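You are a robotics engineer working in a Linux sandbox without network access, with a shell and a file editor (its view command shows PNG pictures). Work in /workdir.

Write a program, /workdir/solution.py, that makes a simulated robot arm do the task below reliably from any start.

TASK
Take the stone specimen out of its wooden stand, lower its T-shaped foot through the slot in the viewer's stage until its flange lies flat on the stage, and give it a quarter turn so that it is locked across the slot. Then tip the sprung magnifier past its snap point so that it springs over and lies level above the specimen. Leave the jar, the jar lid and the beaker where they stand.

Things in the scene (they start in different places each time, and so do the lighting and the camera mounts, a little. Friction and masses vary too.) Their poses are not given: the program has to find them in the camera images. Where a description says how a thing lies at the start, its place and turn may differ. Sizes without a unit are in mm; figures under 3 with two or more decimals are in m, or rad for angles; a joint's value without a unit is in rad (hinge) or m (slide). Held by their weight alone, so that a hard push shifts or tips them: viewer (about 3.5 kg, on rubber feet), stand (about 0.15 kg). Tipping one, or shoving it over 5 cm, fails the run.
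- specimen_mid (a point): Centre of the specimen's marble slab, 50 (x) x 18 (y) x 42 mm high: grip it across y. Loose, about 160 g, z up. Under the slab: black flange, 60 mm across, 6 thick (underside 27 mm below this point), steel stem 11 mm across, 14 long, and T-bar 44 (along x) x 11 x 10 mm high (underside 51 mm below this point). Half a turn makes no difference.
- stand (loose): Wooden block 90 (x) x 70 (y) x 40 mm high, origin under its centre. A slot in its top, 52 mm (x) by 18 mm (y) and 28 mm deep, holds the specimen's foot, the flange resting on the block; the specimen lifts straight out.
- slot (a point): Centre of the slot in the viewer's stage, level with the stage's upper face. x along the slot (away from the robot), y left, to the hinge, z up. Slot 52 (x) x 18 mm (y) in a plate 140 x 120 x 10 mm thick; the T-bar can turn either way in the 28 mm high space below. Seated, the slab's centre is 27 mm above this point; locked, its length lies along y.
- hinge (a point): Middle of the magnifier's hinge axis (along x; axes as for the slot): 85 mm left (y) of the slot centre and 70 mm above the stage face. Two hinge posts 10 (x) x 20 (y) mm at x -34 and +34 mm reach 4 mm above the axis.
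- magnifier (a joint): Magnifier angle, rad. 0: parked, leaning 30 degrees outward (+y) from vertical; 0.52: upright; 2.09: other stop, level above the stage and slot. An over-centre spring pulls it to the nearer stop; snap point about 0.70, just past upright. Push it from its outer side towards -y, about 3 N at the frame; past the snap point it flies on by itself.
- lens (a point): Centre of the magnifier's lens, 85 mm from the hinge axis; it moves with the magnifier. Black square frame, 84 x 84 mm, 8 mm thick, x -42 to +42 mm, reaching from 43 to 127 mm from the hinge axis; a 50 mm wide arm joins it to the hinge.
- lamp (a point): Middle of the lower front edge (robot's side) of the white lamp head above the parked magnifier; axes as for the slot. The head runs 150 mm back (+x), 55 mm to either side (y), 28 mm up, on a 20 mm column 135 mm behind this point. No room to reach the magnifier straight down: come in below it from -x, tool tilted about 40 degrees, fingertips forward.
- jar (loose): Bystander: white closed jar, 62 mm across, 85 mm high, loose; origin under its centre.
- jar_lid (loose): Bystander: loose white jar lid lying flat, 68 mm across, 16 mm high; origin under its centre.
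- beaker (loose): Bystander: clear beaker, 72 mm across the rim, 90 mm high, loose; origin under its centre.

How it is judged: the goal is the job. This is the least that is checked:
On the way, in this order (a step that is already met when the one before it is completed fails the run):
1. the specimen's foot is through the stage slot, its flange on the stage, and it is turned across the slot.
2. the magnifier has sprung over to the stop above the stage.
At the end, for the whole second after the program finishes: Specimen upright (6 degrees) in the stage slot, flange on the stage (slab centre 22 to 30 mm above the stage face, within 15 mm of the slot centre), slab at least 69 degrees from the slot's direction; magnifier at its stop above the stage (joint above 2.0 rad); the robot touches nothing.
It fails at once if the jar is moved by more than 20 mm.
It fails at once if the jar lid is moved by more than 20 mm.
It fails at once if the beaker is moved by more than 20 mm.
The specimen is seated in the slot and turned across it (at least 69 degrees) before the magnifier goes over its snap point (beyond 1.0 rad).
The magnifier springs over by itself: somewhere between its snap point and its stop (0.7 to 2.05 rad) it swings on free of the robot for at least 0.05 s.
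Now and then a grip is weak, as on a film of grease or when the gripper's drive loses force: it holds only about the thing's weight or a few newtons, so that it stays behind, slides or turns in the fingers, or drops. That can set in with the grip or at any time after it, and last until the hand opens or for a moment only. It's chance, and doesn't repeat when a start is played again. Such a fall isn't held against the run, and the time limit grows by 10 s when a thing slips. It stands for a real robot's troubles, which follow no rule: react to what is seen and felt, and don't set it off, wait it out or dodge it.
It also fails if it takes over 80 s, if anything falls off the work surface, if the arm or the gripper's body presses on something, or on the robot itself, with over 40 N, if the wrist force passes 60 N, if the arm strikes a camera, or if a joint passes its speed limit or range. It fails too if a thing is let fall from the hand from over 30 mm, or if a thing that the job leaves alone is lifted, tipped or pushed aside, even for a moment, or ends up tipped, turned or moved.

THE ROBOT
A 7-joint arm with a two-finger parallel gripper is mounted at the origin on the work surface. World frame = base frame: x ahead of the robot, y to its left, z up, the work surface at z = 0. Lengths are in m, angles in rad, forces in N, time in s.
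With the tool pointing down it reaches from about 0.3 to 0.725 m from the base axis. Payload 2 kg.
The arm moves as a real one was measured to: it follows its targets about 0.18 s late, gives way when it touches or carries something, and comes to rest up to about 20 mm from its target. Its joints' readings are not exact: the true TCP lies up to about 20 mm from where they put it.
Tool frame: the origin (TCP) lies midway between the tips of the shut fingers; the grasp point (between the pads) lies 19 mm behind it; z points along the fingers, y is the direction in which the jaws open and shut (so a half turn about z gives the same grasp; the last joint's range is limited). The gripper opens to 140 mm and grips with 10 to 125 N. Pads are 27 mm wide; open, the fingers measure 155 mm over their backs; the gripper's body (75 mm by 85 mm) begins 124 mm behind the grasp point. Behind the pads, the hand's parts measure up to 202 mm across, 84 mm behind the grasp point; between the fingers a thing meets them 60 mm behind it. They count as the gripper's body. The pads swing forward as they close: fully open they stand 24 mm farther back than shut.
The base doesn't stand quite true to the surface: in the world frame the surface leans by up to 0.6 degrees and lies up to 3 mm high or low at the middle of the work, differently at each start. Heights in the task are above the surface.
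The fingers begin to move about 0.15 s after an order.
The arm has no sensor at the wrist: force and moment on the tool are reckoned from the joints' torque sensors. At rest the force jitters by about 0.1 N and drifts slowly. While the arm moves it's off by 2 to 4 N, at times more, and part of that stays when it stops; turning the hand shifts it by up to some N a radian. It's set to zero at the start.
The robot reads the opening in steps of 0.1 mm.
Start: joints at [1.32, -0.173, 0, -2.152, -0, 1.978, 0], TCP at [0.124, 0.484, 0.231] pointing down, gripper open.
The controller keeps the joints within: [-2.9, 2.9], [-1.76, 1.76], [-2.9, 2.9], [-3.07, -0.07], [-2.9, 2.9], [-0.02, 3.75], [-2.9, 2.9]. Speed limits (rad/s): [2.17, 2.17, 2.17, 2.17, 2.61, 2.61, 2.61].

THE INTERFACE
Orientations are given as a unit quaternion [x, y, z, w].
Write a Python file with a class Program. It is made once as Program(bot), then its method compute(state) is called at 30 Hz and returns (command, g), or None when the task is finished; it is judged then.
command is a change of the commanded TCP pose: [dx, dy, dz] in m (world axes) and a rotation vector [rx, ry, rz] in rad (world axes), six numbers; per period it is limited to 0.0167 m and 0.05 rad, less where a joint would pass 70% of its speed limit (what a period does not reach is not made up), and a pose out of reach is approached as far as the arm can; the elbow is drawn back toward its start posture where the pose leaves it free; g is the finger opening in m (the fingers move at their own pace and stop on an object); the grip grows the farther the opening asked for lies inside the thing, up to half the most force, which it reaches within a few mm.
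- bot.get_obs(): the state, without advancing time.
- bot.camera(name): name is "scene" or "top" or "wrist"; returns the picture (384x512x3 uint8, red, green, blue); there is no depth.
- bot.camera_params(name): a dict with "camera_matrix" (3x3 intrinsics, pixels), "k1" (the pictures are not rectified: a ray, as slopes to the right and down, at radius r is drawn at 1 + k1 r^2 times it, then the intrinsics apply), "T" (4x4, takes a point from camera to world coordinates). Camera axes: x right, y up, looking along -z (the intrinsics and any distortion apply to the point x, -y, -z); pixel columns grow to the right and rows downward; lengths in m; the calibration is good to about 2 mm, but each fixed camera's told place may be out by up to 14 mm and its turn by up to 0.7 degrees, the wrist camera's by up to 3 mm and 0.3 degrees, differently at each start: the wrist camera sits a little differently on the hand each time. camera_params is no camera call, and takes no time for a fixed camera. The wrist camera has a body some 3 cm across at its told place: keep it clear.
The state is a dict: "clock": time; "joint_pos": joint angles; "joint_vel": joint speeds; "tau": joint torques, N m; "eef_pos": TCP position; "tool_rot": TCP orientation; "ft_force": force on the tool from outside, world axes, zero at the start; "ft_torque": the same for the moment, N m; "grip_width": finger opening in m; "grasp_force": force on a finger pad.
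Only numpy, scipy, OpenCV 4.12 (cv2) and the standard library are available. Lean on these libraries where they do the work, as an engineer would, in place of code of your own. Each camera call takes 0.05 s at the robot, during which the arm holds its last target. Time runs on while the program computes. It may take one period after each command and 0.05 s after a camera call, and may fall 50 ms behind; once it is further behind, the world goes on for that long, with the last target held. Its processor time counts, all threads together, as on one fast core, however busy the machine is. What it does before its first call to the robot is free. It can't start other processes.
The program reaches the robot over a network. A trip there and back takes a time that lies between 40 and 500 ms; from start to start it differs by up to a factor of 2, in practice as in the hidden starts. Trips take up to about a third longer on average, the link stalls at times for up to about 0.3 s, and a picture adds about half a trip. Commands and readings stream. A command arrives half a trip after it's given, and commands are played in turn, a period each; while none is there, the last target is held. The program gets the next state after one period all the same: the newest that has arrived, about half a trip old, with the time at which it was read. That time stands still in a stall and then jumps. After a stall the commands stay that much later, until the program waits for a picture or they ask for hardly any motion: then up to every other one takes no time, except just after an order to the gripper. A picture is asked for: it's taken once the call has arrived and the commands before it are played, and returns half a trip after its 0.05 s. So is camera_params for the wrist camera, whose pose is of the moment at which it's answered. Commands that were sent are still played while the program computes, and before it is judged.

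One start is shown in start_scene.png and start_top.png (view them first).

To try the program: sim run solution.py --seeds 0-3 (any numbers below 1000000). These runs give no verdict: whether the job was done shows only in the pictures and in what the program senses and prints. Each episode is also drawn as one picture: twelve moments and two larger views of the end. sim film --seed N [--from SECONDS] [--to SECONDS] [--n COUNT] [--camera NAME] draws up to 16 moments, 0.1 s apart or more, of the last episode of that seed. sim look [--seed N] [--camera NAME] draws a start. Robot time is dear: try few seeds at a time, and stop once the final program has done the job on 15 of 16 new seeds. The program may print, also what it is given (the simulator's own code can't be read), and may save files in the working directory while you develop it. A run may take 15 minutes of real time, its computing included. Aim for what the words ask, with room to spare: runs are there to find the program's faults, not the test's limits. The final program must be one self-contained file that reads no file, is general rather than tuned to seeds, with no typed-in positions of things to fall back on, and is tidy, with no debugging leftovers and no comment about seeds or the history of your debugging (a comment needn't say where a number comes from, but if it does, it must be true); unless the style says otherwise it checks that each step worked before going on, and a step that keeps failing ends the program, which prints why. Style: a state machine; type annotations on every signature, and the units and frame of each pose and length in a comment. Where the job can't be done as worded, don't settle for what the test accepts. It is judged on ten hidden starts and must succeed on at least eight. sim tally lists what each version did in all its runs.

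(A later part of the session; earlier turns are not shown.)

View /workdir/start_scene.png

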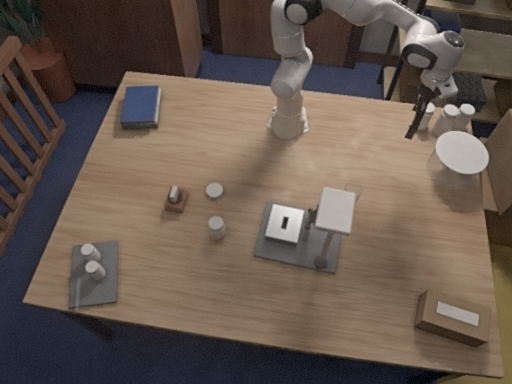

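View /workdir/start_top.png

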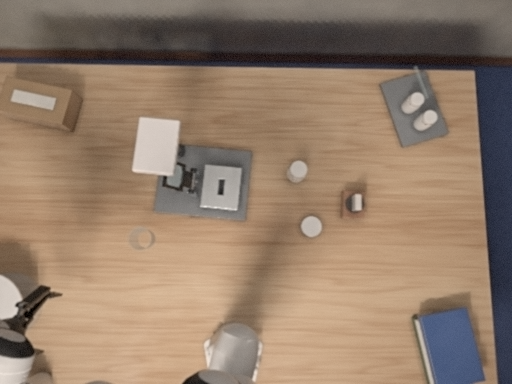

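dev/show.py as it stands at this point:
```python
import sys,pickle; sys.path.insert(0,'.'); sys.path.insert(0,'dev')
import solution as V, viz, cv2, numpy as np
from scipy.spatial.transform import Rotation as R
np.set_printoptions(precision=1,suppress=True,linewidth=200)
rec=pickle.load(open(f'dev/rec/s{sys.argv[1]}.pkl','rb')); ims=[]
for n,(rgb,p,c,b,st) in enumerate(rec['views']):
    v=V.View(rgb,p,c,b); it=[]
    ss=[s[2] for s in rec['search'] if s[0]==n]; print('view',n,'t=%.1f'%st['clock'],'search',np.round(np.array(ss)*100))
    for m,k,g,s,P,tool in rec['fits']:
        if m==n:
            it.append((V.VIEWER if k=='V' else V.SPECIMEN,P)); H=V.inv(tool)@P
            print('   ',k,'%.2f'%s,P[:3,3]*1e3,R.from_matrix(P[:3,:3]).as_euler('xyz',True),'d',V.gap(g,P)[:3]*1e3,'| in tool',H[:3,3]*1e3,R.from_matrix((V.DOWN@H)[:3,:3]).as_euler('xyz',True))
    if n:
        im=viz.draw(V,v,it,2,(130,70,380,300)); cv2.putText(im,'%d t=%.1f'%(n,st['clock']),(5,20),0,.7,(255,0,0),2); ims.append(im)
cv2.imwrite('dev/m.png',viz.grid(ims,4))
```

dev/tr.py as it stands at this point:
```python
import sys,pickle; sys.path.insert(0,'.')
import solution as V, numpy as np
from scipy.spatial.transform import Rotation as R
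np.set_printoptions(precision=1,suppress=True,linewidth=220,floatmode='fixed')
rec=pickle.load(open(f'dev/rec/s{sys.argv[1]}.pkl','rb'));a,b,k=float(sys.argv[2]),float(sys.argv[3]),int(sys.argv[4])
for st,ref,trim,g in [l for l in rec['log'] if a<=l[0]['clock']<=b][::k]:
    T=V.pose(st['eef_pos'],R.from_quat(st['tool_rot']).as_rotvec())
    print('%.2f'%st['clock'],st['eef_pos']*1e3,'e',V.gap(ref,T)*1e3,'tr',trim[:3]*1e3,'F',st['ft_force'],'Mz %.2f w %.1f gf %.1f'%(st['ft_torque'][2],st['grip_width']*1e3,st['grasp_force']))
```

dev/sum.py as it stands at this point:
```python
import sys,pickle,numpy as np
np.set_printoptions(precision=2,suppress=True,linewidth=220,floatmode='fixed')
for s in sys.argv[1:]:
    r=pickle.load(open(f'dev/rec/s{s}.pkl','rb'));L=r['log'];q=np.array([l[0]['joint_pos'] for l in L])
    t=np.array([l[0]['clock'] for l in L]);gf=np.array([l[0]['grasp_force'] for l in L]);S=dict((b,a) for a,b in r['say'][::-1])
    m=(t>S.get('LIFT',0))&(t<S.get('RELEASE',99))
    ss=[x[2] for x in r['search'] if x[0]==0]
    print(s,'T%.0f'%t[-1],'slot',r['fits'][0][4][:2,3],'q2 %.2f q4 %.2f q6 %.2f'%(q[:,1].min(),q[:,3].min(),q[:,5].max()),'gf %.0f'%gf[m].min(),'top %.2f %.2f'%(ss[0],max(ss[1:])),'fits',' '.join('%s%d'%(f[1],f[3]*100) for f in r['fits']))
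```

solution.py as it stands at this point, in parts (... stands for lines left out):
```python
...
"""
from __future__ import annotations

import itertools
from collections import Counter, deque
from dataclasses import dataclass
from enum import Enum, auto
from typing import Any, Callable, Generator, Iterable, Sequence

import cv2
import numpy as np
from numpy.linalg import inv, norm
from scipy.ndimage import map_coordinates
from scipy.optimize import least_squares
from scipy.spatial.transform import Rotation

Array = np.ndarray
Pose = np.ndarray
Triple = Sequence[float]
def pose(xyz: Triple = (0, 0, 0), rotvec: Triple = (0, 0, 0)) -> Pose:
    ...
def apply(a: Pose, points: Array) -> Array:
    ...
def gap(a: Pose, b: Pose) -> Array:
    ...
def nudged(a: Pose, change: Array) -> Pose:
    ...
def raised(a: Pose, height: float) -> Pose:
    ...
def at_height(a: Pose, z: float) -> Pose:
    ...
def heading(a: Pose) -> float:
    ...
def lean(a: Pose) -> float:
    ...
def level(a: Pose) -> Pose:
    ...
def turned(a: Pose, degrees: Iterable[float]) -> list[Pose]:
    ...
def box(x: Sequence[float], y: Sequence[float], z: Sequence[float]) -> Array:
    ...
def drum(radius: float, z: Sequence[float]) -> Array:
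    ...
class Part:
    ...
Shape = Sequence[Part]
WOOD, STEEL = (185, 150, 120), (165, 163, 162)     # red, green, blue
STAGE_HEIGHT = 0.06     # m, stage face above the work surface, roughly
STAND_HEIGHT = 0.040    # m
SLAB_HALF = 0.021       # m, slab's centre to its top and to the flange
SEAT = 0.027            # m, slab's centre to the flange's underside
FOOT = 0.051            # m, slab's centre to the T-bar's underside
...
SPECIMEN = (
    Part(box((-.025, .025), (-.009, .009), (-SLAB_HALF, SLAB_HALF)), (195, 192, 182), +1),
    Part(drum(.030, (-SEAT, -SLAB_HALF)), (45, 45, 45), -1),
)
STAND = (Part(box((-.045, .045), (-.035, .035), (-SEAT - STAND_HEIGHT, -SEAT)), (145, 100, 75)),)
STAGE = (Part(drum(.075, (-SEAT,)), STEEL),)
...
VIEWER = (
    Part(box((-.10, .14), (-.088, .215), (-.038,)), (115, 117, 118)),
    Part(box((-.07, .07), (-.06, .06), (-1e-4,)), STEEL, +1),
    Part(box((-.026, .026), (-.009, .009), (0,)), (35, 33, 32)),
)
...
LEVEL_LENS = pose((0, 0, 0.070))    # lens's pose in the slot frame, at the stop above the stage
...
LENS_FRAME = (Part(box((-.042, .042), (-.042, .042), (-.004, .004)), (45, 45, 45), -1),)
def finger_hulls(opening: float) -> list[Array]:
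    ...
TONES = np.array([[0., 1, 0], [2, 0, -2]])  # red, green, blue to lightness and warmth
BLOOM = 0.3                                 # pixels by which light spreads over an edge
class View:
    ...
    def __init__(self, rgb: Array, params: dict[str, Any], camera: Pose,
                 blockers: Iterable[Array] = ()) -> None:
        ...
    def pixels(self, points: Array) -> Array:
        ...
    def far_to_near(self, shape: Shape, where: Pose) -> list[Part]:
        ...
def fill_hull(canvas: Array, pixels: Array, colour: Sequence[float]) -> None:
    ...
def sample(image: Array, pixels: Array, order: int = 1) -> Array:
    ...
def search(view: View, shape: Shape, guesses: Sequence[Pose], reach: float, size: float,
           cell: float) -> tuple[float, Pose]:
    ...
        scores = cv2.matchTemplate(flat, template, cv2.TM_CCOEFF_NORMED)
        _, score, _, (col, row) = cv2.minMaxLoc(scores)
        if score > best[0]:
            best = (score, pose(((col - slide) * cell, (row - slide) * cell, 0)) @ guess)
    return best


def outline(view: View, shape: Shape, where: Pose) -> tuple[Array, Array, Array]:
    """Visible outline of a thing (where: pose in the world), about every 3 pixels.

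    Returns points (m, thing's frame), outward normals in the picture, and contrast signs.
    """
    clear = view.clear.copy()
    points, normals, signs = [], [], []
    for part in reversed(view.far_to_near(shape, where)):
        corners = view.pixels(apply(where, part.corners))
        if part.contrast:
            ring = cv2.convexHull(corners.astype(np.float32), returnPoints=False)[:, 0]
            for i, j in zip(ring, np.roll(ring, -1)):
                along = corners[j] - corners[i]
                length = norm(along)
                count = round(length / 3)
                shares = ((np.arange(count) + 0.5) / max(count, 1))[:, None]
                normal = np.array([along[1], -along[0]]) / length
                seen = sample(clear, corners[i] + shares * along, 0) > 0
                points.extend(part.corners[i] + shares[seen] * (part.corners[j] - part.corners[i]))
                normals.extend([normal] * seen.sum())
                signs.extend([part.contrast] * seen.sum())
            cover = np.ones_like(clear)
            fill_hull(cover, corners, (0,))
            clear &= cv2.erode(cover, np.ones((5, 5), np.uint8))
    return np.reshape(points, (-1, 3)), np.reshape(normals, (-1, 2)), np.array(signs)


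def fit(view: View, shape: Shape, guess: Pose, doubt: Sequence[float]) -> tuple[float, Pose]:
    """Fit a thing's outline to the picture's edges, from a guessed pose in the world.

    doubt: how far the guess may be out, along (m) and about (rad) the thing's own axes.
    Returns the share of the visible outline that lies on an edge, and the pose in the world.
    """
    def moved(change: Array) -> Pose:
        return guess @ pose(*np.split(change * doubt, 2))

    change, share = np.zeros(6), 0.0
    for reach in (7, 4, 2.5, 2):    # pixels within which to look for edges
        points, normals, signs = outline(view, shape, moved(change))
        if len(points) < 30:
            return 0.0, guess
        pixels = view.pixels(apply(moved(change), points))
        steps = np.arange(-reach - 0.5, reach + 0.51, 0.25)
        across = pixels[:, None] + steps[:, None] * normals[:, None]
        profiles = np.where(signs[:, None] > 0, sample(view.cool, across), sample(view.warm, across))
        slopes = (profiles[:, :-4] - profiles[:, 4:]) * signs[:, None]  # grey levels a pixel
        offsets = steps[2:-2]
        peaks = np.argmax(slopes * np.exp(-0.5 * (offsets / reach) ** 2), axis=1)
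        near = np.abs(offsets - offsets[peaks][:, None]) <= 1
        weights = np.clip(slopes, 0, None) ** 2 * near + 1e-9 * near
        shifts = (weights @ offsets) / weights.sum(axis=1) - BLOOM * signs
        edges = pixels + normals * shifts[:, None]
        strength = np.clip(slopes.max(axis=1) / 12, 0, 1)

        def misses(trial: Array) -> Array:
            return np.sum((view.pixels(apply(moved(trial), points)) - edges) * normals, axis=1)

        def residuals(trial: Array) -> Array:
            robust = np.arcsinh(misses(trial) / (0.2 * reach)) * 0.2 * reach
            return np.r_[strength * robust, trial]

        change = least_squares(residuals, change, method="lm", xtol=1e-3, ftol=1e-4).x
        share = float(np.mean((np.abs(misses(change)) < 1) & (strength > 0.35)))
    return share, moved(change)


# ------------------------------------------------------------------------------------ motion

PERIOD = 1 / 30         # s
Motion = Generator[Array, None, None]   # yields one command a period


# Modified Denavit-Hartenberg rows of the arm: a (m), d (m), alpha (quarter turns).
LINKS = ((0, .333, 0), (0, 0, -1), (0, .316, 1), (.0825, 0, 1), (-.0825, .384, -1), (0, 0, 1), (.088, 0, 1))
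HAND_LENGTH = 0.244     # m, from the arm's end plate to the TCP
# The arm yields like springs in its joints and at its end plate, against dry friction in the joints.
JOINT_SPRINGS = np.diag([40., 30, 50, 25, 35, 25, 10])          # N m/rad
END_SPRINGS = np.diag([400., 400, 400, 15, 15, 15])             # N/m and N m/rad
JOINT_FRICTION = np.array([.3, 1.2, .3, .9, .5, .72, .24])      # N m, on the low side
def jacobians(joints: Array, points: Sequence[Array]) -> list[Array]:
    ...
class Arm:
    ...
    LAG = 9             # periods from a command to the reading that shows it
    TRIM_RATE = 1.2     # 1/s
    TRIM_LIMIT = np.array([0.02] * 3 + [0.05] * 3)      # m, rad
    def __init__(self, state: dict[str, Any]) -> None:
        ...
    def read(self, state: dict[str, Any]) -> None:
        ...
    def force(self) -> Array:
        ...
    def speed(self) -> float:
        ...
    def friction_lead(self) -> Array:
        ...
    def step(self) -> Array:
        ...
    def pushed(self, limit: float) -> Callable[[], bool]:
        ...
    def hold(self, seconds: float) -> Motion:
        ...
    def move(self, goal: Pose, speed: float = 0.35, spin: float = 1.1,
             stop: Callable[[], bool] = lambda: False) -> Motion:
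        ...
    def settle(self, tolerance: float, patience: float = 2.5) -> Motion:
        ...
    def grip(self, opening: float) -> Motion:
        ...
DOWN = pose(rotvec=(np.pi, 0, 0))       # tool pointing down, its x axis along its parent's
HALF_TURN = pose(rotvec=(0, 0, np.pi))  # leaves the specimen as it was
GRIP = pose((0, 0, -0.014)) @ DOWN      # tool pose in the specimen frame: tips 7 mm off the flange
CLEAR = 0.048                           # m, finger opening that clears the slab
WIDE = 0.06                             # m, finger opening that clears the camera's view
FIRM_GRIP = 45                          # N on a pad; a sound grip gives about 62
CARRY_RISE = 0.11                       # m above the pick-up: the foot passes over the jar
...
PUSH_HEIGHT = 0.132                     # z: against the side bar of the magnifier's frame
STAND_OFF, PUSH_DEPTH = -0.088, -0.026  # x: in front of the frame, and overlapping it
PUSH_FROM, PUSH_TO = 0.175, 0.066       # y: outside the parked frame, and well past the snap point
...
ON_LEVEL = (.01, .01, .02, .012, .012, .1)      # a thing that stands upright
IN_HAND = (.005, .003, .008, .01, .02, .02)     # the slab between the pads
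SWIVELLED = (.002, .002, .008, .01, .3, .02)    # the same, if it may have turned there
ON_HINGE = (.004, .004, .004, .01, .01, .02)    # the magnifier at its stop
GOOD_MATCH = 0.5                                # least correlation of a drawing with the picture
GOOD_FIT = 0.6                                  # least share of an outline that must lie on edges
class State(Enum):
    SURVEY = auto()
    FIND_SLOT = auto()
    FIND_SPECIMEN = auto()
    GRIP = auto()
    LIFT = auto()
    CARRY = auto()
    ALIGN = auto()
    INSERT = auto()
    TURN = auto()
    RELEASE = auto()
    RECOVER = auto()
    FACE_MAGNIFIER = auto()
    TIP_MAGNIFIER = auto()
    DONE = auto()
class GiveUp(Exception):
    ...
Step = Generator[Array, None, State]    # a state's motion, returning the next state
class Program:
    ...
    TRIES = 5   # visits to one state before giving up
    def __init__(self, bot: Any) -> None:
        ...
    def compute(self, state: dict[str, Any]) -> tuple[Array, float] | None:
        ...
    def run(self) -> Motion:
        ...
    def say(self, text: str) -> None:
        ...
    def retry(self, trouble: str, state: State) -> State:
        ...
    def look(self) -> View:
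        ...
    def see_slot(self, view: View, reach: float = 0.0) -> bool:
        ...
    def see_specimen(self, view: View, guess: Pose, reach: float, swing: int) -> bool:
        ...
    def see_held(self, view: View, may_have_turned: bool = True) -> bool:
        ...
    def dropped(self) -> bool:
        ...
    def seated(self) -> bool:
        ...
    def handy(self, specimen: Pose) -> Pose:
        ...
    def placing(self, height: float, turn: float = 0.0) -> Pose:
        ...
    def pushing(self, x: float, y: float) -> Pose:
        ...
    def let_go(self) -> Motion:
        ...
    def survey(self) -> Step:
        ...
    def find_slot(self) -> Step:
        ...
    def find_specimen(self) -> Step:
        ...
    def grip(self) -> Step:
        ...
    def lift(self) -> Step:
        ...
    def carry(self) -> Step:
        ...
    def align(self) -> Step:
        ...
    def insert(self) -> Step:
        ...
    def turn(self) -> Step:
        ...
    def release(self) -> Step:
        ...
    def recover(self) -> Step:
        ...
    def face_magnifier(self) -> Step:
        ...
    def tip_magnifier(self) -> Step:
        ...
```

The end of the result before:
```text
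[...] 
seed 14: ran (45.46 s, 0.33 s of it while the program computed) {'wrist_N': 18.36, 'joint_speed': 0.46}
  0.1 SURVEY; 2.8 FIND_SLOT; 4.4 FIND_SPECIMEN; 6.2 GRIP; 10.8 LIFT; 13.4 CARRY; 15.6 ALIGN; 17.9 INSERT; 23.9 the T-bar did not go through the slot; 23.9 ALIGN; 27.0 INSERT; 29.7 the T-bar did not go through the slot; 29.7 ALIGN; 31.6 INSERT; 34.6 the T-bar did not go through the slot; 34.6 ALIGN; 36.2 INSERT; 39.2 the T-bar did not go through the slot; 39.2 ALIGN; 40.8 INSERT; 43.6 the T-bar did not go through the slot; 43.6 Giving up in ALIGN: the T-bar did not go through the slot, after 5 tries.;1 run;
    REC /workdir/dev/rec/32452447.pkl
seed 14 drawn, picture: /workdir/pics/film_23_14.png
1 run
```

```bash
cd /workdir; python3 dev/show.py 14; python3 dev/tr.py 14 18 30 8; sim film --seed 14 --from 18.5 --to 27 --n 12 --camera wrist
```

View /workdir/dev/m.png

```text
view 0 t=0.1 search [83. 20. 72. 40. 42. 29. 59. 37. 35.]
view 1 t=4.4 search [59.]
    V 1.00 [564.  -72.5  58.1] [-0.2  0.1  8.4] d [ 2.   1.5 -1.9] | in tool [27.7 -0.4 98.6] [ 0.1  0.1 -1.3]
view 2 t=6.2 search [76.]
    S 0.95 [ 451.6 -313.9   74.1] [-0.9 -0.   8.2] d [-1.9  1.1  7.1] | in tool [ 0.4 24.4 76.9] [-0.9 -0.4 -7.2]
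view 3 t=8.3 search [84.]
    S 0.96 [ 450.4 -313.8   71.2] [-0.8 -0.   8.6] d [ 0.3  0.2 -2.9] | in tool [-3.2 -1.  39.8] [-0.2  0.4  0.4]
view 4 t=10.8 search []
    S 0.78 [ 451.8 -313.9   75.8] [-0.9 -0.2  8.1] d [ 1.  -0.7  3.8] | in tool [  0.9   0.9 -17.8] [-0.1 -0.  -0.2]
view 5 t=12.2 search []
    S 0.84 [ 452.5 -313.5   94.8] [-1.  -0.9  8.1] d [ 0.5  0.1 -0.7] | in tool [  1.4   0.9 -17.1] [-0.2 -0.6 -0.5]
view 6 t=16.3 search []
    S 0.93 [565.4 -72.2 139.7] [-0.1 -0.3  8.6] d [ 0.2  0.2 -0.6] | in tool [  1.7   0.7 -16.5] [-0.3 -1.1 -0.5]
    V 1.00 [565.2 -73.4  59. ] [-0.  -0.3  8.3] d [ 1.2 -1.   0.9] | in tool [ 2.4  2.  64.2] [-0.1 -1.  -0.8]
view 7 t=24.6 search []
    S 0.78 [564.7 -71.  126.3] [0.4 0.  9.2] d [-0.2  1.7 -7.9] | in tool [ 1.8 -1.  -8.6] [ 0.1 -1.   0.5]
    V 1.00 [563.9 -72.7  56.4] [-0.  -0.3  8.3] d [-1.3  0.7 -2.6] | in tool [ 2.   0.9 61.3] [-0.3 -1.3 -0.5]
view 8 t=30.7 search []
    S 0.78 [565.4 -71.8 124.2] [ 0.4 -0.2  9.1] d [ 0.9  0.5 -5.7] | in tool [ 2.8 -1.4 -2.9] [ 0.5 -0.7  1.4]
    V 1.00 [564.  -72.5  56.6] [ 0.  -0.3  8.4] d [0.1 0.2 0.2] | in tool [ 1.9 -0.9 64.8] [ 0.  -0.8  0.7]
view 9 t=35.3 search []
    S 0.79 [563.9 -73.1 125.5] [0.1 0.2 8.7] d [-0.1 -0.1  3.4] | in tool [ 2.8 -1.2 -6.4] [ 0.6 -0.1  1.9]
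    V 1.00 [564.1 -72.4  56.7] [ 0.  -0.3  8.3] d [0.1 0.1 0.2] | in tool [ 3.3 -2.6 62.3] [ 0.5 -0.5  1.5]
view 10 t=39.8 search []
    S 0.80 [565.2 -72.6 121.9] [0.  0.1 8.7] d [ 0.6  0.3 -3.4] | in tool [ 3.4 -1.5 -2.9] [0.8 0.4 2.3]
    V 1.00 [564.1 -72.2  57. ] [ 0.  -0.3  8.3] d [0.  0.1 0.2] | in tool [ 2.  -2.8 62. ] [0.7 0.  1.9]
18.02 [562.8 -73.9 100.5] e [-0.1 -0.9 -5.3 -3.7  0.4  1.5] tr [0.6 0.6 6.5] F [-1.2  1.0 -1.3] Mz 0.07 w 16.3 gf 62.4
18.29 [563.4 -73.8 102.0] e [ 0.5 -0.8 -9.5 -2.9 -2.3 -0.7] tr [0.6 0.9 7.0] F [-1.0  0.3 -2.3] Mz 0.08 w 16.3 gf 62.4
18.56 [564.0 -73.7 110.4] e [ 1.1 -0.7 -1.1 -2.6 -4.0 -2.6] tr [0.3 1.1 8.2] F [ 1.2  0.4 -2.6] Mz -0.11 w 16.3 gf 62.4
18.82 [563.8 -73.5 114.0] e [ 0.9 -0.5  2.5 -3.1 -4.7 -2.9] tr [-0.1  1.3  7.7] F [ 0.6  0.2 -2.7] Mz -0.06 w 16.3 gf 62.4
19.08 [563.6 -73.7 113.9] e [ 0.7 -0.7  2.4 -3.6 -4.1 -3.1] tr [-0.3  1.5  6.9] F [ 0.6  0.1 -2.5] Mz -0.06 w 16.3 gf 62.4
19.36 [563.6 -73.7 113.8] e [ 0.7 -0.7  2.3 -2.7 -4.1 -4.8] tr [-0.5  1.7  6.2] F [ 0.9  0.5 -1.0] Mz -0.09 w 21.9 gf 0.1
19.61 [563.6 -73.7 113.8] e [ 0.7 -0.7  2.3 -2.7 -4.0 -5.1] tr [-0.8  1.9  5.4] F [ 1.0  0.6 -0.9] Mz -0.10 w 21.9 gf 0.1
19.89 [563.6 -73.7 113.7] e [ 0.7 -0.7  2.2 -3.1 -3.8 -5.0] tr [-1.0  2.2  4.7] F [0.1 0.9 3.3] Mz -0.08 w 18.1 gf 12.3
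20.16 [564.1 -73.6 114.2] e [ 1.2 -0.6  2.9 -2.4 -4.8 -6.0] tr [-1.4  2.3  4.0] F [-1.2  0.7  1.6] Mz -0.01 w 14.5 gf 62.9
20.31 [564.1 -73.6 114.2] e [ 1.2 -0.6  9.8 -2.6 -4.8 -5.9] tr [-1.8  2.5  4.0] F [-1.3  0.7  1.8] Mz -0.01 w 14.5 gf 62.9
20.68 [564.1 -73.6 114.1] e [ 1.1 -0.6 17.7 -2.9 -4.6 -4.9] tr [-2.1  2.7  4.0] F [-1.3  0.9  3.0] Mz -0.03 w 14.5 gf 63.0
20.94 [563.9 -73.6 113.8] e [ 1.0 -0.7 25.3 -2.6 -4.1 -3.7] tr [-2.5  2.9  4.0] F [-1.4  0.9  6.9] Mz -0.03 w 14.5 gf 63.6
21.23 [561.8 -74.1 103.3] e [-1.2 -1.1 22.8 -1.3  1.4 -2.8] tr [-2.6  3.2  4.0] F [-0.0  0.7 -0.5] Mz -0.05 w 14.5 gf 62.2
21.49 [561.3 -72.9  93.2] e [-1.8  0.1 20.6  0.4  6.6 -1.0] tr [-1.9  3.3  4.0] F [-0.4  1.2  4.1] Mz -0.11 w 14.5 gf 61.2
21.76 [561.6 -72.7  93.0] e [-1.5  0.3 28.3 -0.1  5.4 -0.5] tr [-1.4  3.2  4.0] F [-1.6  1.5  9.1] Mz -0.14 w 14.5 gf 61.6
22.02 [564.1 -72.5  92.7] e [ 1.1  0.5 31.0 -1.5 -3.1  0.6] tr [-1.3  3.1  4.0] F [-2.4  1.9 13.8] Mz -0.13 w 14.5 gf 61.8
22.27 [566.5 -72.5  92.5] e [  3.5   0.4  30.8  -2.6 -11.1   1.1] tr [-1.3  3.1  4.0] F [-3.1  1.7 17.1] Mz -0.08 w 14.5 gf 62.1
22.56 [567.3 -72.6  92.5] e [  4.2   0.4  30.5  -3.1 -13.6   1.2] tr [-1.3  3.1  4.0] F [-3.4  1.7 17.4] Mz -0.06 w 14.5 gf 62.1
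22.82 [567.3 -72.6  92.5] e [  4.2   0.4  19.4  -3.2 -13.6   1.3] tr [-1.3  3.1  4.0] F [-3.2  1.8 17.5] Mz -0.08 w 14.5 gf 62.1
23.09 [567.3 -72.6  92.6] e [  4.3   0.4   6.3  -3.3 -13.7   1.3] tr [-1.3  3.1  4.0] F [-3.1  1.6 15.6] Mz -0.07 w 14.5 gf 61.9
23.36 [567.5 -72.8  92.9] e [  4.4   0.2  -6.6  -3.2 -14.4   0.7] tr [-1.3  3.1  4.0] F [-2.0  1.3  9.0] Mz -0.06 w 14.5 gf 61.5
23.62 [564.1 -72.6  93.8] e [  1.1   0.4 -19.0  -0.5  -2.5  -1.1] tr [-1.3  3.1  4.0] F [ 0.4  0.9 -1.8] Mz -0.08 w 14.5 gf 61.1
23.89 [562.3 -72.8 102.0] e [ -0.8   0.1 -15.5   1.0   7.9  -1.6] tr [-1.2  3.1  4.4] F [-0.8 -0.4 -1.6] Mz 0.08 w 14.5 gf 61.0
24.15 [562.9 -73.0 115.2] e [-0.2  0.0 -2.3  0.1  5.4 -1.2] tr [-1.1  3.2  5.8] F [-0.2  2.1 -2.2] Mz -0.07 w 14.5 gf 61.1
24.71 [562.7 -72.4 117.7] e [-0.2  0.6  0.9  0.0  4.2  1.0] tr [-1.0  3.0  5.9] F [ 0.1  1.2 -3.2] Mz -0.06 w 14.5 gf 61.1
24.98 [562.2 -72.6 117.2] e [ 0.4  1.3  9.7  5.0  7.4 15.3] tr [-0.8  2.9  5.8] F [ 0.3  1.5 -2.9] Mz -0.08 w 14.5 gf 61.1
25.23 [560.8 -73.4 111.1] e [-0.9  0.7  4.3  4.3  3.6 15.0] tr [-0.6  2.7  4.9] F [-0.4  1.0 -1.5] Mz -0.01 w 14.5 gf 61.1
25.51 [560.1 -73.4 105.4] e [-1.7  0.6 -1.4  4.3  4.3 14.7] tr [-0.0  2.5  4.8] F [-1.6  1.4 -2.9] Mz 0.08 w 14.5 gf 61.1
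25.77 [560.5 -73.2 105.4] e [-1.2  0.8 -1.5  4.0  3.3 12.9] tr [0.4 2.3 5.2] F [-2.0  1.2 -3.0] Mz 0.13 w 14.5 gf 61.1
26.04 [560.6 -73.1 105.4] e [-1.2  0.9 -1.5  3.9  3.3  8.9] tr [0.8 2.0 5.7] F [-1.8  1.3 -2.7] Mz 0.11 w 14.5 gf 61.1
26.31 [560.6 -73.2 105.4] e [-1.2  0.9 -1.5  3.7  3.3  4.8] tr [1.2 1.7 6.2] F [-1.4  1.2 -2.5] Mz 0.07 w 14.5 gf 61.1
26.57 [560.6 -73.2 105.4] e [-1.2  0.8 -1.5  3.6  3.3  1.9] tr [1.5 1.4 6.7] F [-1.1  0.9 -2.5] Mz 0.06 w 14.5 gf 61.1
26.84 [560.6 -73.2 105.5] e [-1.2  0.8 -1.4  3.4  3.2  0.3] tr [1.9 1.2 7.1] F [-1.2  1.0 -2.5] Mz 0.07 w 14.5 gf 61.1
27.11 [560.8 -73.2 105.9] e [-1.0  0.8  0.3  3.3  2.4  0.3] tr [2.3 0.9 7.3] F [-1.4  0.6 -2.8] Mz 0.10 w 14.5 gf 61.1
27.38 [561.1 -73.2 106.1] e [-0.7  0.8  8.3  3.1  1.3  0.4] tr [2.6 0.6 7.3] F [-1.2  1.1 -2.8] Mz 0.05 w 14.5 gf 61.1
27.62 [563.7 -73.7 103.2] e [ 1.8  0.3 13.4  2.1 -6.0 -0.3] tr [2.2 0.5 7.3] F [-0.3  0.8 -1.8] Mz -0.01 w 14.5 gf 61.1
27.91 [563.7 -73.5  93.0] e [ 1.8  0.5 11.1  2.4 -5.6 -0.6] tr [1.6 0.4 7.3] F [-3.5  2.6  9.4] Mz 0.08 w 14.5 gf 61.7
28.17 [564.4 -73.4  93.1] e [ 2.4  0.6 19.1  1.8 -7.8 -1.3] tr [0.8 0.2 7.3] F [-3.4  0.9  5.8] Mz 0.13 w 14.5 gf 61.4
28.43 [565.3 -73.4  92.9] e [  3.4   0.6  20.8   1.3 -11.3  -1.2] tr [0.6 0.1 7.3] F [-4.0  1.4 10.7] Mz 0.11 w 14.5 gf 61.6
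28.71 [565.8 -73.5  92.8] e [  3.8   0.5  17.7   1.0 -12.8  -0.9] tr [0.6 0.1 7.3] F [-3.8  1.8 11.3] Mz 0.06 w 14.5 gf 61.7
28.83 [565.8 -73.5  92.8] e [  3.8   0.5   4.5   1.0 -12.8  -0.9] tr [0.6 0.1 7.3] F [-3.8  1.8 11.3] Mz 0.07 w 14.5 gf 61.7
29.24 [565.8 -73.5  92.9] e [  3.9   0.5  -8.6   0.9 -12.9  -0.9] tr [0.6 0.1 7.3] F [-3.8  1.5  9.9] Mz 0.08 w 14.5 gf 61.5
29.51 [565.8 -73.7  93.5] e [  3.8   0.3 -21.2   0.9 -12.4  -1.3] tr [0.6 0.1 7.3] F [-1.2  0.8  0.2] Mz 0.09 w 14.5 gf 61.1
29.77 [563.4 -73.5  99.8] e [  1.4   0.5 -18.0   2.1  -1.8  -1.5] tr [0.4 0.1 7.9] F [-0.6  1.3 -1.9] Mz 0.00 w 14.5 gf 61.1
picture: /workdir/pics/part_0_14.png
```

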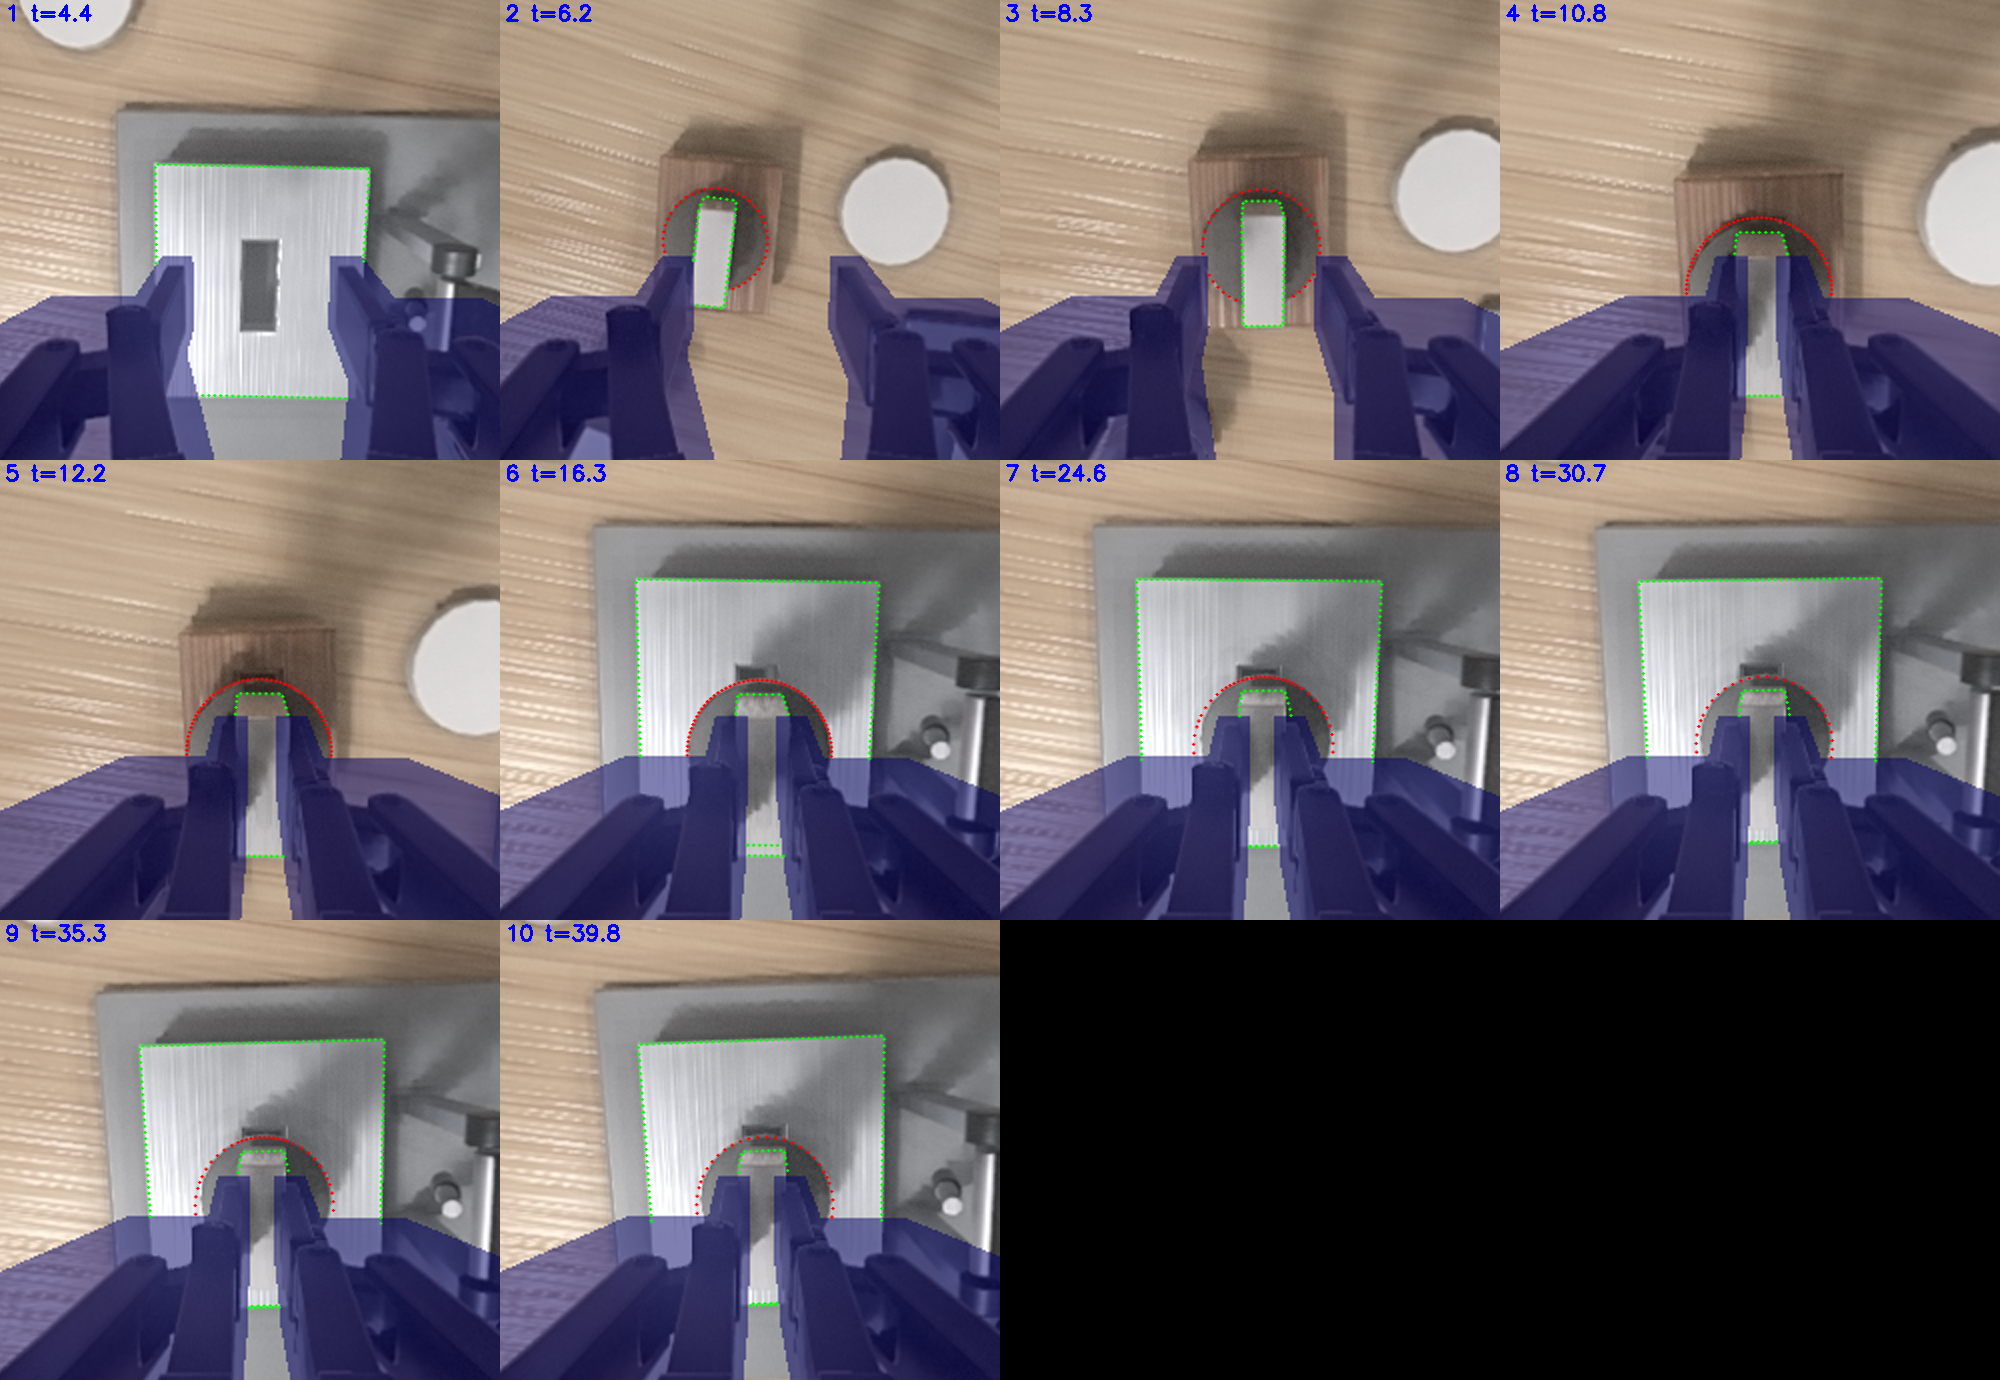

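```bash
cd /workdir; cp dev/rec/s14.pkl dev/rec/slid14.pkl; python3 - <<'E'
s=open('dev/vision.py').read()
a=s.index("def outline("); 
s=s[:a]+'''def outline(view: View, shape: Shape, where: Pose) -> tuple[Array, Array, Array]:
    """Visible outline of a thing (where: pose in the world), every 2.5 pixels.

    Returns points (m, thing's frame), outward normals in the picture, and contrast signs.
    """
    clear = view.clear.copy()
    points, normals, signs = [], [], []
    for part in reversed(view.far_to_near(shape, where)):
        if not part.contrast:
            continue
        corners = view.pixels(apply(where, part.corners))
        ring = cv2.convexHull(corners.astype(np.float32), returnPoints=False)[:, 0]
        ring = np.r_[ring, ring[0]]
        sides = np.diff(corners[ring], axis=0)
        lengths = norm(sides, axis=1)
        marks = np.r_[0, np.cumsum(lengths)]
        stations = np.arange(1.25, marks[-1], 2.5)
        along = make_interp_spline(marks, part.corners[ring], k=1)(stations)
        side = np.searchsorted(marks, stations) - 1
        seen = sample(clear, view.pixels(apply(where, along)), 0) > 0
        points.append(along[seen])
        normals.append((sides[:, ::-1] * (1, -1) / lengths[:, None])[side[seen]])
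        signs.append(np.full(seen.sum(), part.contrast))
        uncovered = np.ones_like(clear)
        fill_hull(uncovered, corners, (0,))
        clear &= cv2.erode(uncovered, np.ones((5, 5), np.uint8))
    return np.vstack(points), np.vstack(normals), np.concatenate(signs)


class Fit(NamedTuple):
    pose: Pose          # in the world
    share: float        # of the visible outline that lies on an edge
    sharpness: float    # mean strength of the edges under the outline, for comparing fits


def fit(view: View, shape: Shape, guess: Pose, doubt: Sequence[float]) -> Fit:
    """Fit a thing's outline to the picture's edges, from a guessed pose in the world.

    doubt: how far the guess may be out, along (m) and about (rad) the thing's own axes.
    """
    def moved(change: Array) -> Pose:
        return guess @ pose(*np.split(change * doubt, 2))

    change = np.zeros(6)            # in units of doubt
    for reach in (7, 4, 2.5, 2):    # pixels within which to look for edges
        points, normals, signs = outline(view, shape, moved(change))
        if len(points) < 40:
            return Fit(guess, 0.0, 0.0)
        pixels = view.pixels(apply(moved(change), points))
        steps = np.arange(-reach - 0.5, reach + 0.51, 0.25)
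        across = pixels[:, None] + steps[:, None] * normals[:, None]
        profiles = np.where(signs[:, None] > 0, sample(view.cool, across), sample(view.warm, across))
        slopes = (profiles[:, :-4] - profiles[:, 4:]) * signs[:, None]  # grey levels a pixel
        # The steepest slope, near ones preferred; its centroid is the edge.
        offsets = steps[2:-2]
        peaks = np.argmax(slopes * np.exp(-0.5 * (offsets / reach) ** 2), axis=1)
        weights = np.clip(slopes, 1e-3, None) ** 2 * (np.abs(offsets - offsets[peaks][:, None]) <= 1)
        shifts = weights @ offsets / weights.sum(axis=1) - BLOOM * signs
        edges = pixels + normals * shifts[:, None]
        steepness = np.clip(slopes.max(axis=1), 0, 40)

        def misses(trial: Array) -> Array:
            return np.sum((view.pixels(apply(moved(trial), points)) - edges) * normals, axis=1)

        def residuals(trial: Array) -> Array:
            bounded = 0.4 * reach * np.tanh(misses(trial) / (0.4 * reach))  # wrong edges stop pulling
            return np.r_[np.sqrt(steepness / 12) * bounded, trial]

        change = least_squares(residuals, change, method="lm", xtol=1e-3, ftol=1e-4).x
    on_edge = (np.abs(misses(change)) < 1) & (steepness > 4)
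    return Fit(moved(change), float(on_edge.mean()), float(np.mean(steepness * on_edge)))
'''
s=s.replace("Iterable, Sequence\n","Iterable, NamedTuple, Sequence\n").replace("from scipy.ndimage","from scipy.interpolate import make_interp_spline\nfrom scipy.ndimage")
open('dev/vision.py','w').write(s)
E
cat dev/vision.py dev/motion.py dev/job.py > solution.py
cat > dev/a12.py <<'E'
import sys,pickle,time; sys.path.insert(0,'.')
import solution as V, cv2, numpy as np
from scipy.spatial.transform import Rotation as R
cv2.setNumThreads(1)
np.set_printoptions(precision=1,suppress=True,linewidth=220)
def show(r,n,base):
    v=V.View(*r['views'][n][:4]);tool=[f[5] for f in r['fits'] if f[0]==n][0];o=[];t=time.time()
    for sl in(0,.012,.024,.036):
        F=V.fit(v,V.SPECIMEN,tool@base@V.pose((0,0,-sl)),V.IN_HAND);H=V.inv(base)@V.inv(tool)@F.pose
        o.append('x%4.1f z%5.1f p%4.1f s%.2f h%4.1f'%(H[0,3]*1e3,H[2,3]*1e3,np.degrees(np.arcsin(H[0,2])),F.share,F.sharpness))
    print(n,' | '.join(o),'%.2f'%(time.time()-t))
r=pickle.load(open('dev/rec/slid14.pkl','rb'));f=[f for f in r['fits'] if f[0]==4][0];base=V.inv(f[5])@f[4]
for n in(5,6,7,8,9,10): show(r,n,base)
for s in[2,3,4,5,6,7,10,11,12,13,16,17,18,19]:
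    r=pickle.load(open(f'dev/rec/s{s}.pkl','rb'));f=[f for f in r['fits'] if f[0]==4][0]
    base=V.inv(f[5])@V.fit(V.View(*r['views'][4][:4]),V.SPECIMEN,f[2],V.IN_HAND).pose;print('seed',s,base[:3,3]*1e3)
    for n in(5,6): show(r,n,base)
E
python3 dev/a12.py
```

```text
5 x 0.4 z -0.4 p-0.8 s0.82 h18.1 | x 0.5 z -0.7 p-0.7 s0.82 h18.1 | x 0.6 z -1.0 p-0.5 s0.81 h17.7 | x 0.8 z -1.4 p-0.3 s0.80 h17.6 0.04
6 x 0.7 z -1.0 p-1.0 s0.91 h26.9 | x 0.7 z -1.1 p-0.9 s0.92 h27.2 | x 0.8 z -1.3 p-0.8 s0.92 h27.2 | x 0.9 z -1.5 p-0.7 s0.91 h27.0 0.04
7 x 2.2 z-12.4 p 0.7 s0.81 h20.2 | x 2.4 z-12.9 p 1.0 s0.79 h20.0 | x 3.3 z-23.7 p 0.1 s0.84 h21.7 | x 3.4 z-25.1 p 0.1 s0.74 h20.3 0.05
8 x 3.7 z-19.3 p 2.0 s0.89 h24.6 | x 3.9 z-19.9 p 2.2 s0.90 h25.2 | x 4.0 z-20.3 p 2.4 s0.89 h25.1 | x 3.2 z-24.2 p-0.1 s0.76 h20.9 0.05
9 x 2.7 z-13.2 p 1.1 s0.81 h20.3 | x 2.8 z-13.5 p 1.4 s0.82 h21.2 | x 3.3 z-25.3 p-0.1 s0.69 h20.1 | x 3.4 z-25.9 p-0.1 s0.70 h20.4 0.05
10 x 3.0 z-16.1 p 1.3 s0.82 h21.6 | x 3.3 z-16.8 p 1.6 s0.82 h21.9 | x 3.3 z-25.2 p-0.1 s0.74 h21.1 | x 3.4 z-25.8 p-0.0 s0.73 h20.7 0.05
seed 2 [  1.6   0.4 -14.9]
5 x-0.4 z  1.3 p-1.2 s0.88 h26.3 | x-0.3 z  1.1 p-1.2 s0.88 h26.4 | x-0.1 z  0.3 p-1.0 s0.86 h25.9 | x-0.0 z  0.1 p-0.9 s0.86 h25.7 0.04
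6 x-0.2 z  3.8 p-0.8 s0.90 h35.3 | x-0.3 z  3.2 p-1.2 s0.88 h34.2 | x-1.8 z-23.7 p 0.6 s0.38 h13.2 | x-1.0 z-28.5 p 0.8 s0.42 h12.2 0.05
seed 3 [  0.5   0.8 -14.4]
5 x-0.0 z  0.5 p-0.9 s0.88 h23.4 | x 0.0 z  0.3 p-0.8 s0.88 h23.5 | x 0.1 z  0.1 p-0.7 s0.88 h23.6 | x 0.2 z -0.2 p-0.5 s0.88 h23.9 0.04
6 x-0.3 z  1.3 p-1.2 s0.89 h33.5 | x-0.2 z  1.2 p-1.2 s0.89 h33.5 | x-0.2 z  1.0 p-1.1 s0.91 h33.9 | x-0.1 z  0.8 p-1.0 s0.91 h33.8 0.04
seed 4 [  1.    1.3 -14.6]
5 x-0.2 z  0.6 p-0.9 s0.89 h29.7 | x-0.1 z  0.5 p-0.7 s0.89 h29.5 | x 0.0 z  0.2 p-0.6 s0.89 h29.7 | x 0.1 z -0.0 p-0.4 s0.89 h29.4 0.04
6 x 0.0 z  0.4 p-1.0 s0.89 h32.2 | x 0.1 z  0.1 p-0.9 s0.89 h32.5 | x-2.5 z-17.1 p 0.1 s0.42 h14.5 | x-1.1 z-25.7 p 0.4 s0.44 h14.9 0.06
seed 5 [ -0.2   0.1 -13.8]
5 x 0.1 z -0.5 p-0.5 s0.77 h24.7 | x 0.2 z -1.1 p-0.6 s0.78 h25.1 | x 0.2 z -1.7 p-0.7 s0.79 h25.2 | x 0.3 z -1.8 p-0.6 s0.80 h25.5 0.04
6 x 0.1 z  1.2 p-1.1 s0.91 h33.1 | x 0.2 z  1.0 p-1.0 s0.91 h33.3 | x 0.2 z  0.8 p-1.0 s0.89 h32.7 | x 0.1 z-33.1 p 0.1 s0.37 h11.8 0.05
seed 6 [ -1.7   0.2 -12. ]
5 x-0.1 z  0.3 p-1.0 s0.89 h31.6 | x-0.0 z  0.1 p-0.9 s0.88 h31.7 | x-0.0 z  0.0 p-0.8 s0.90 h32.0 | x 0.1 z -0.3 p-0.7 s0.89 h31.6 0.04
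6 x 0.2 z -0.2 p-0.8 s0.90 h34.6 | x 0.2 z -0.3 p-0.8 s0.91 h35.2 | x 0.3 z -0.5 p-0.8 s0.91 h35.3 | x 0.0 z-33.4 p 0.0 s0.39 h14.3 0.05
seed 7 [  0.3   1.5 -15.9]
5 x 0.2 z -0.5 p-0.4 s0.82 h20.7 | x 0.4 z -0.9 p-0.1 s0.81 h20.4 | x 0.3 z -0.7 p-0.2 s0.82 h21.0 | x 0.4 z -1.0 p-0.1 s0.82 h20.9 0.04
6 x 0.5 z -1.3 p-0.7 s0.97 h36.3 | x 0.6 z -1.4 p-0.6 s0.97 h36.4 | x 0.6 z -1.6 p-0.5 s0.97 h36.4 | x 0.6 z -1.7 p-0.5 s0.97 h36.4 0.03
seed 10 [ -1.    2.9 -12.7]
5 x 0.1 z -1.0 p-0.7 s0.80 h28.0 | x 0.2 z -1.2 p-0.7 s0.80 h28.0 | x 0.2 z -1.4 p-0.7 s0.79 h28.0 | x 0.2 z -1.5 p-0.7 s0.81 h28.4 0.03
6 x-0.0 z -0.9 p-1.5 s0.92 h34.5 | x-0.0 z -1.0 p-1.5 s0.92 h34.6 | x 0.0 z -1.1 p-1.4 s0.91 h34.1 | x-0.8 z-27.3 p-0.0 s0.37 h13.5 0.05
seed 11 [  0.6  -0.2 -17.3]
5 x 0.2 z  1.4 p-0.4 s0.84 h25.4 | x 0.2 z  0.7 p-0.5 s0.84 h25.1 | x 0.2 z -0.7 p-0.7 s0.76 h24.4 | x 0.3 z -1.6 p-0.6 s0.74 h24.3 0.05
6 x-0.0 z -1.4 p-2.0 s0.92 h34.6 | x 0.1 z -1.7 p-2.0 s0.92 h34.6 | x 0.1 z -1.9 p-1.8 s0.91 h34.3 | x 0.7 z-33.2 p 0.0 s0.43 h15.6 0.04
seed 12 [  1.6   1.7 -14.2]
5 x 0.1 z  0.1 p-0.6 s0.86 h23.9 | x 0.1 z  0.0 p-0.5 s0.86 h23.9 | x 0.2 z -0.2 p-0.5 s0.89 h24.7 | x 0.4 z -0.9 p-0.1 s0.89 h24.5 0.04
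6 x-0.2 z  1.1 p-1.7 s0.99 h38.9 | x-0.1 z  1.0 p-1.7 s0.99 h38.8 | x-0.1 z  0.9 p-1.6 s0.99 h38.8 | x 0.0 z  0.7 p-1.5 s0.99 h38.8 0.04
seed 13 [  0.6  -0.7 -16.9]
5 x 0.3 z -0.9 p-0.6 s0.81 h23.0 | x 0.3 z -1.6 p-0.7 s0.84 h23.7 | x 0.4 z -2.0 p-0.7 s0.84 h23.7 | x 0.4 z -2.1 p-0.7 s0.84 h23.9 0.04
6 x 0.3 z  0.5 p-1.0 s0.96 h30.9 | x 0.3 z  0.3 p-0.9 s0.96 h30.8 | x-0.7 z-21.5 p-0.2 s0.47 h14.8 | x 0.7 z-33.2 p-0.4 s0.44 h14.4 0.06
seed 16 [  0.4   1.4 -15.1]
5 x 0.2 z  0.1 p 0.1 s0.76 h20.4 | x 0.7 z -2.4 p 0.1 s0.71 h19.5 | x 0.8 z -3.4 p-0.1 s0.69 h19.4 | x 0.9 z-28.2 p-0.1 s0.49 h12.0 0.07
6 x 0.4 z -1.3 p-0.9 s0.80 h28.2 | x 0.4 z -1.6 p-0.9 s0.80 h28.3 | x-3.8 z-10.5 p 0.8 s0.36 h12.3 | x-0.3 z-28.3 p 0.7 s0.44 h12.9 0.06
seed 17 [  2.1   1.4 -16.3]
5 x 0.4 z -2.3 p-1.3 s0.82 h21.7 | x 0.4 z -2.7 p-1.2 s0.83 h22.2 | x 0.5 z-23.3 p-0.1 s0.41 h11.9 | x 1.1 z-27.3 p-0.3 s0.45 h12.2 0.04
6 x-0.0 z  2.4 p-1.1 s0.85 h32.1 | x-0.2 z  0.9 p-1.6 s0.92 h33.9 | x-0.0 z-23.0 p 0.4 s0.32 h11.7 | x-0.1 z-28.3 p-0.2 s0.43 h15.8 0.06
seed 18 [ -2.    0.6 -12.9]
5 x-0.4 z  1.2 p-1.3 s0.89 h30.8 | x-0.3 z  0.8 p-1.1 s0.89 h30.8 | x-0.2 z  0.5 p-0.9 s0.89 h30.9 | x-0.1 z  0.3 p-0.8 s0.90 h31.3 0.04
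6 x 0.3 z -0.4 p-1.2 s0.92 h35.2 | x 0.3 z -0.5 p-1.2 s0.92 h35.2 | x 0.4 z -0.7 p-1.1 s0.92 h35.4 | x 0.4 z -0.8 p-1.1 s0.92 h35.1 0.04
seed 19 [  1.    2.2 -17. ]
5 x 0.0 z  0.6 p-0.7 s0.84 h24.1 | x 0.1 z -0.2 p-0.8 s0.82 h23.7 | x 0.2 z -0.9 p-1.0 s0.83 h23.8 | x 0.3 z -1.5 p-0.9 s0.82 h23.7 0.05
6 x-0.1 z -0.2 p-1.7 s0.93 h34.2 | x 0.1 z -0.6 p-1.5 s0.95 h34.7 | x 0.2 z -0.8 p-1.3 s0.95 h34.6 | x 0.4 z-33.2 p 0.3 s0.44 h14.5 0.05
```

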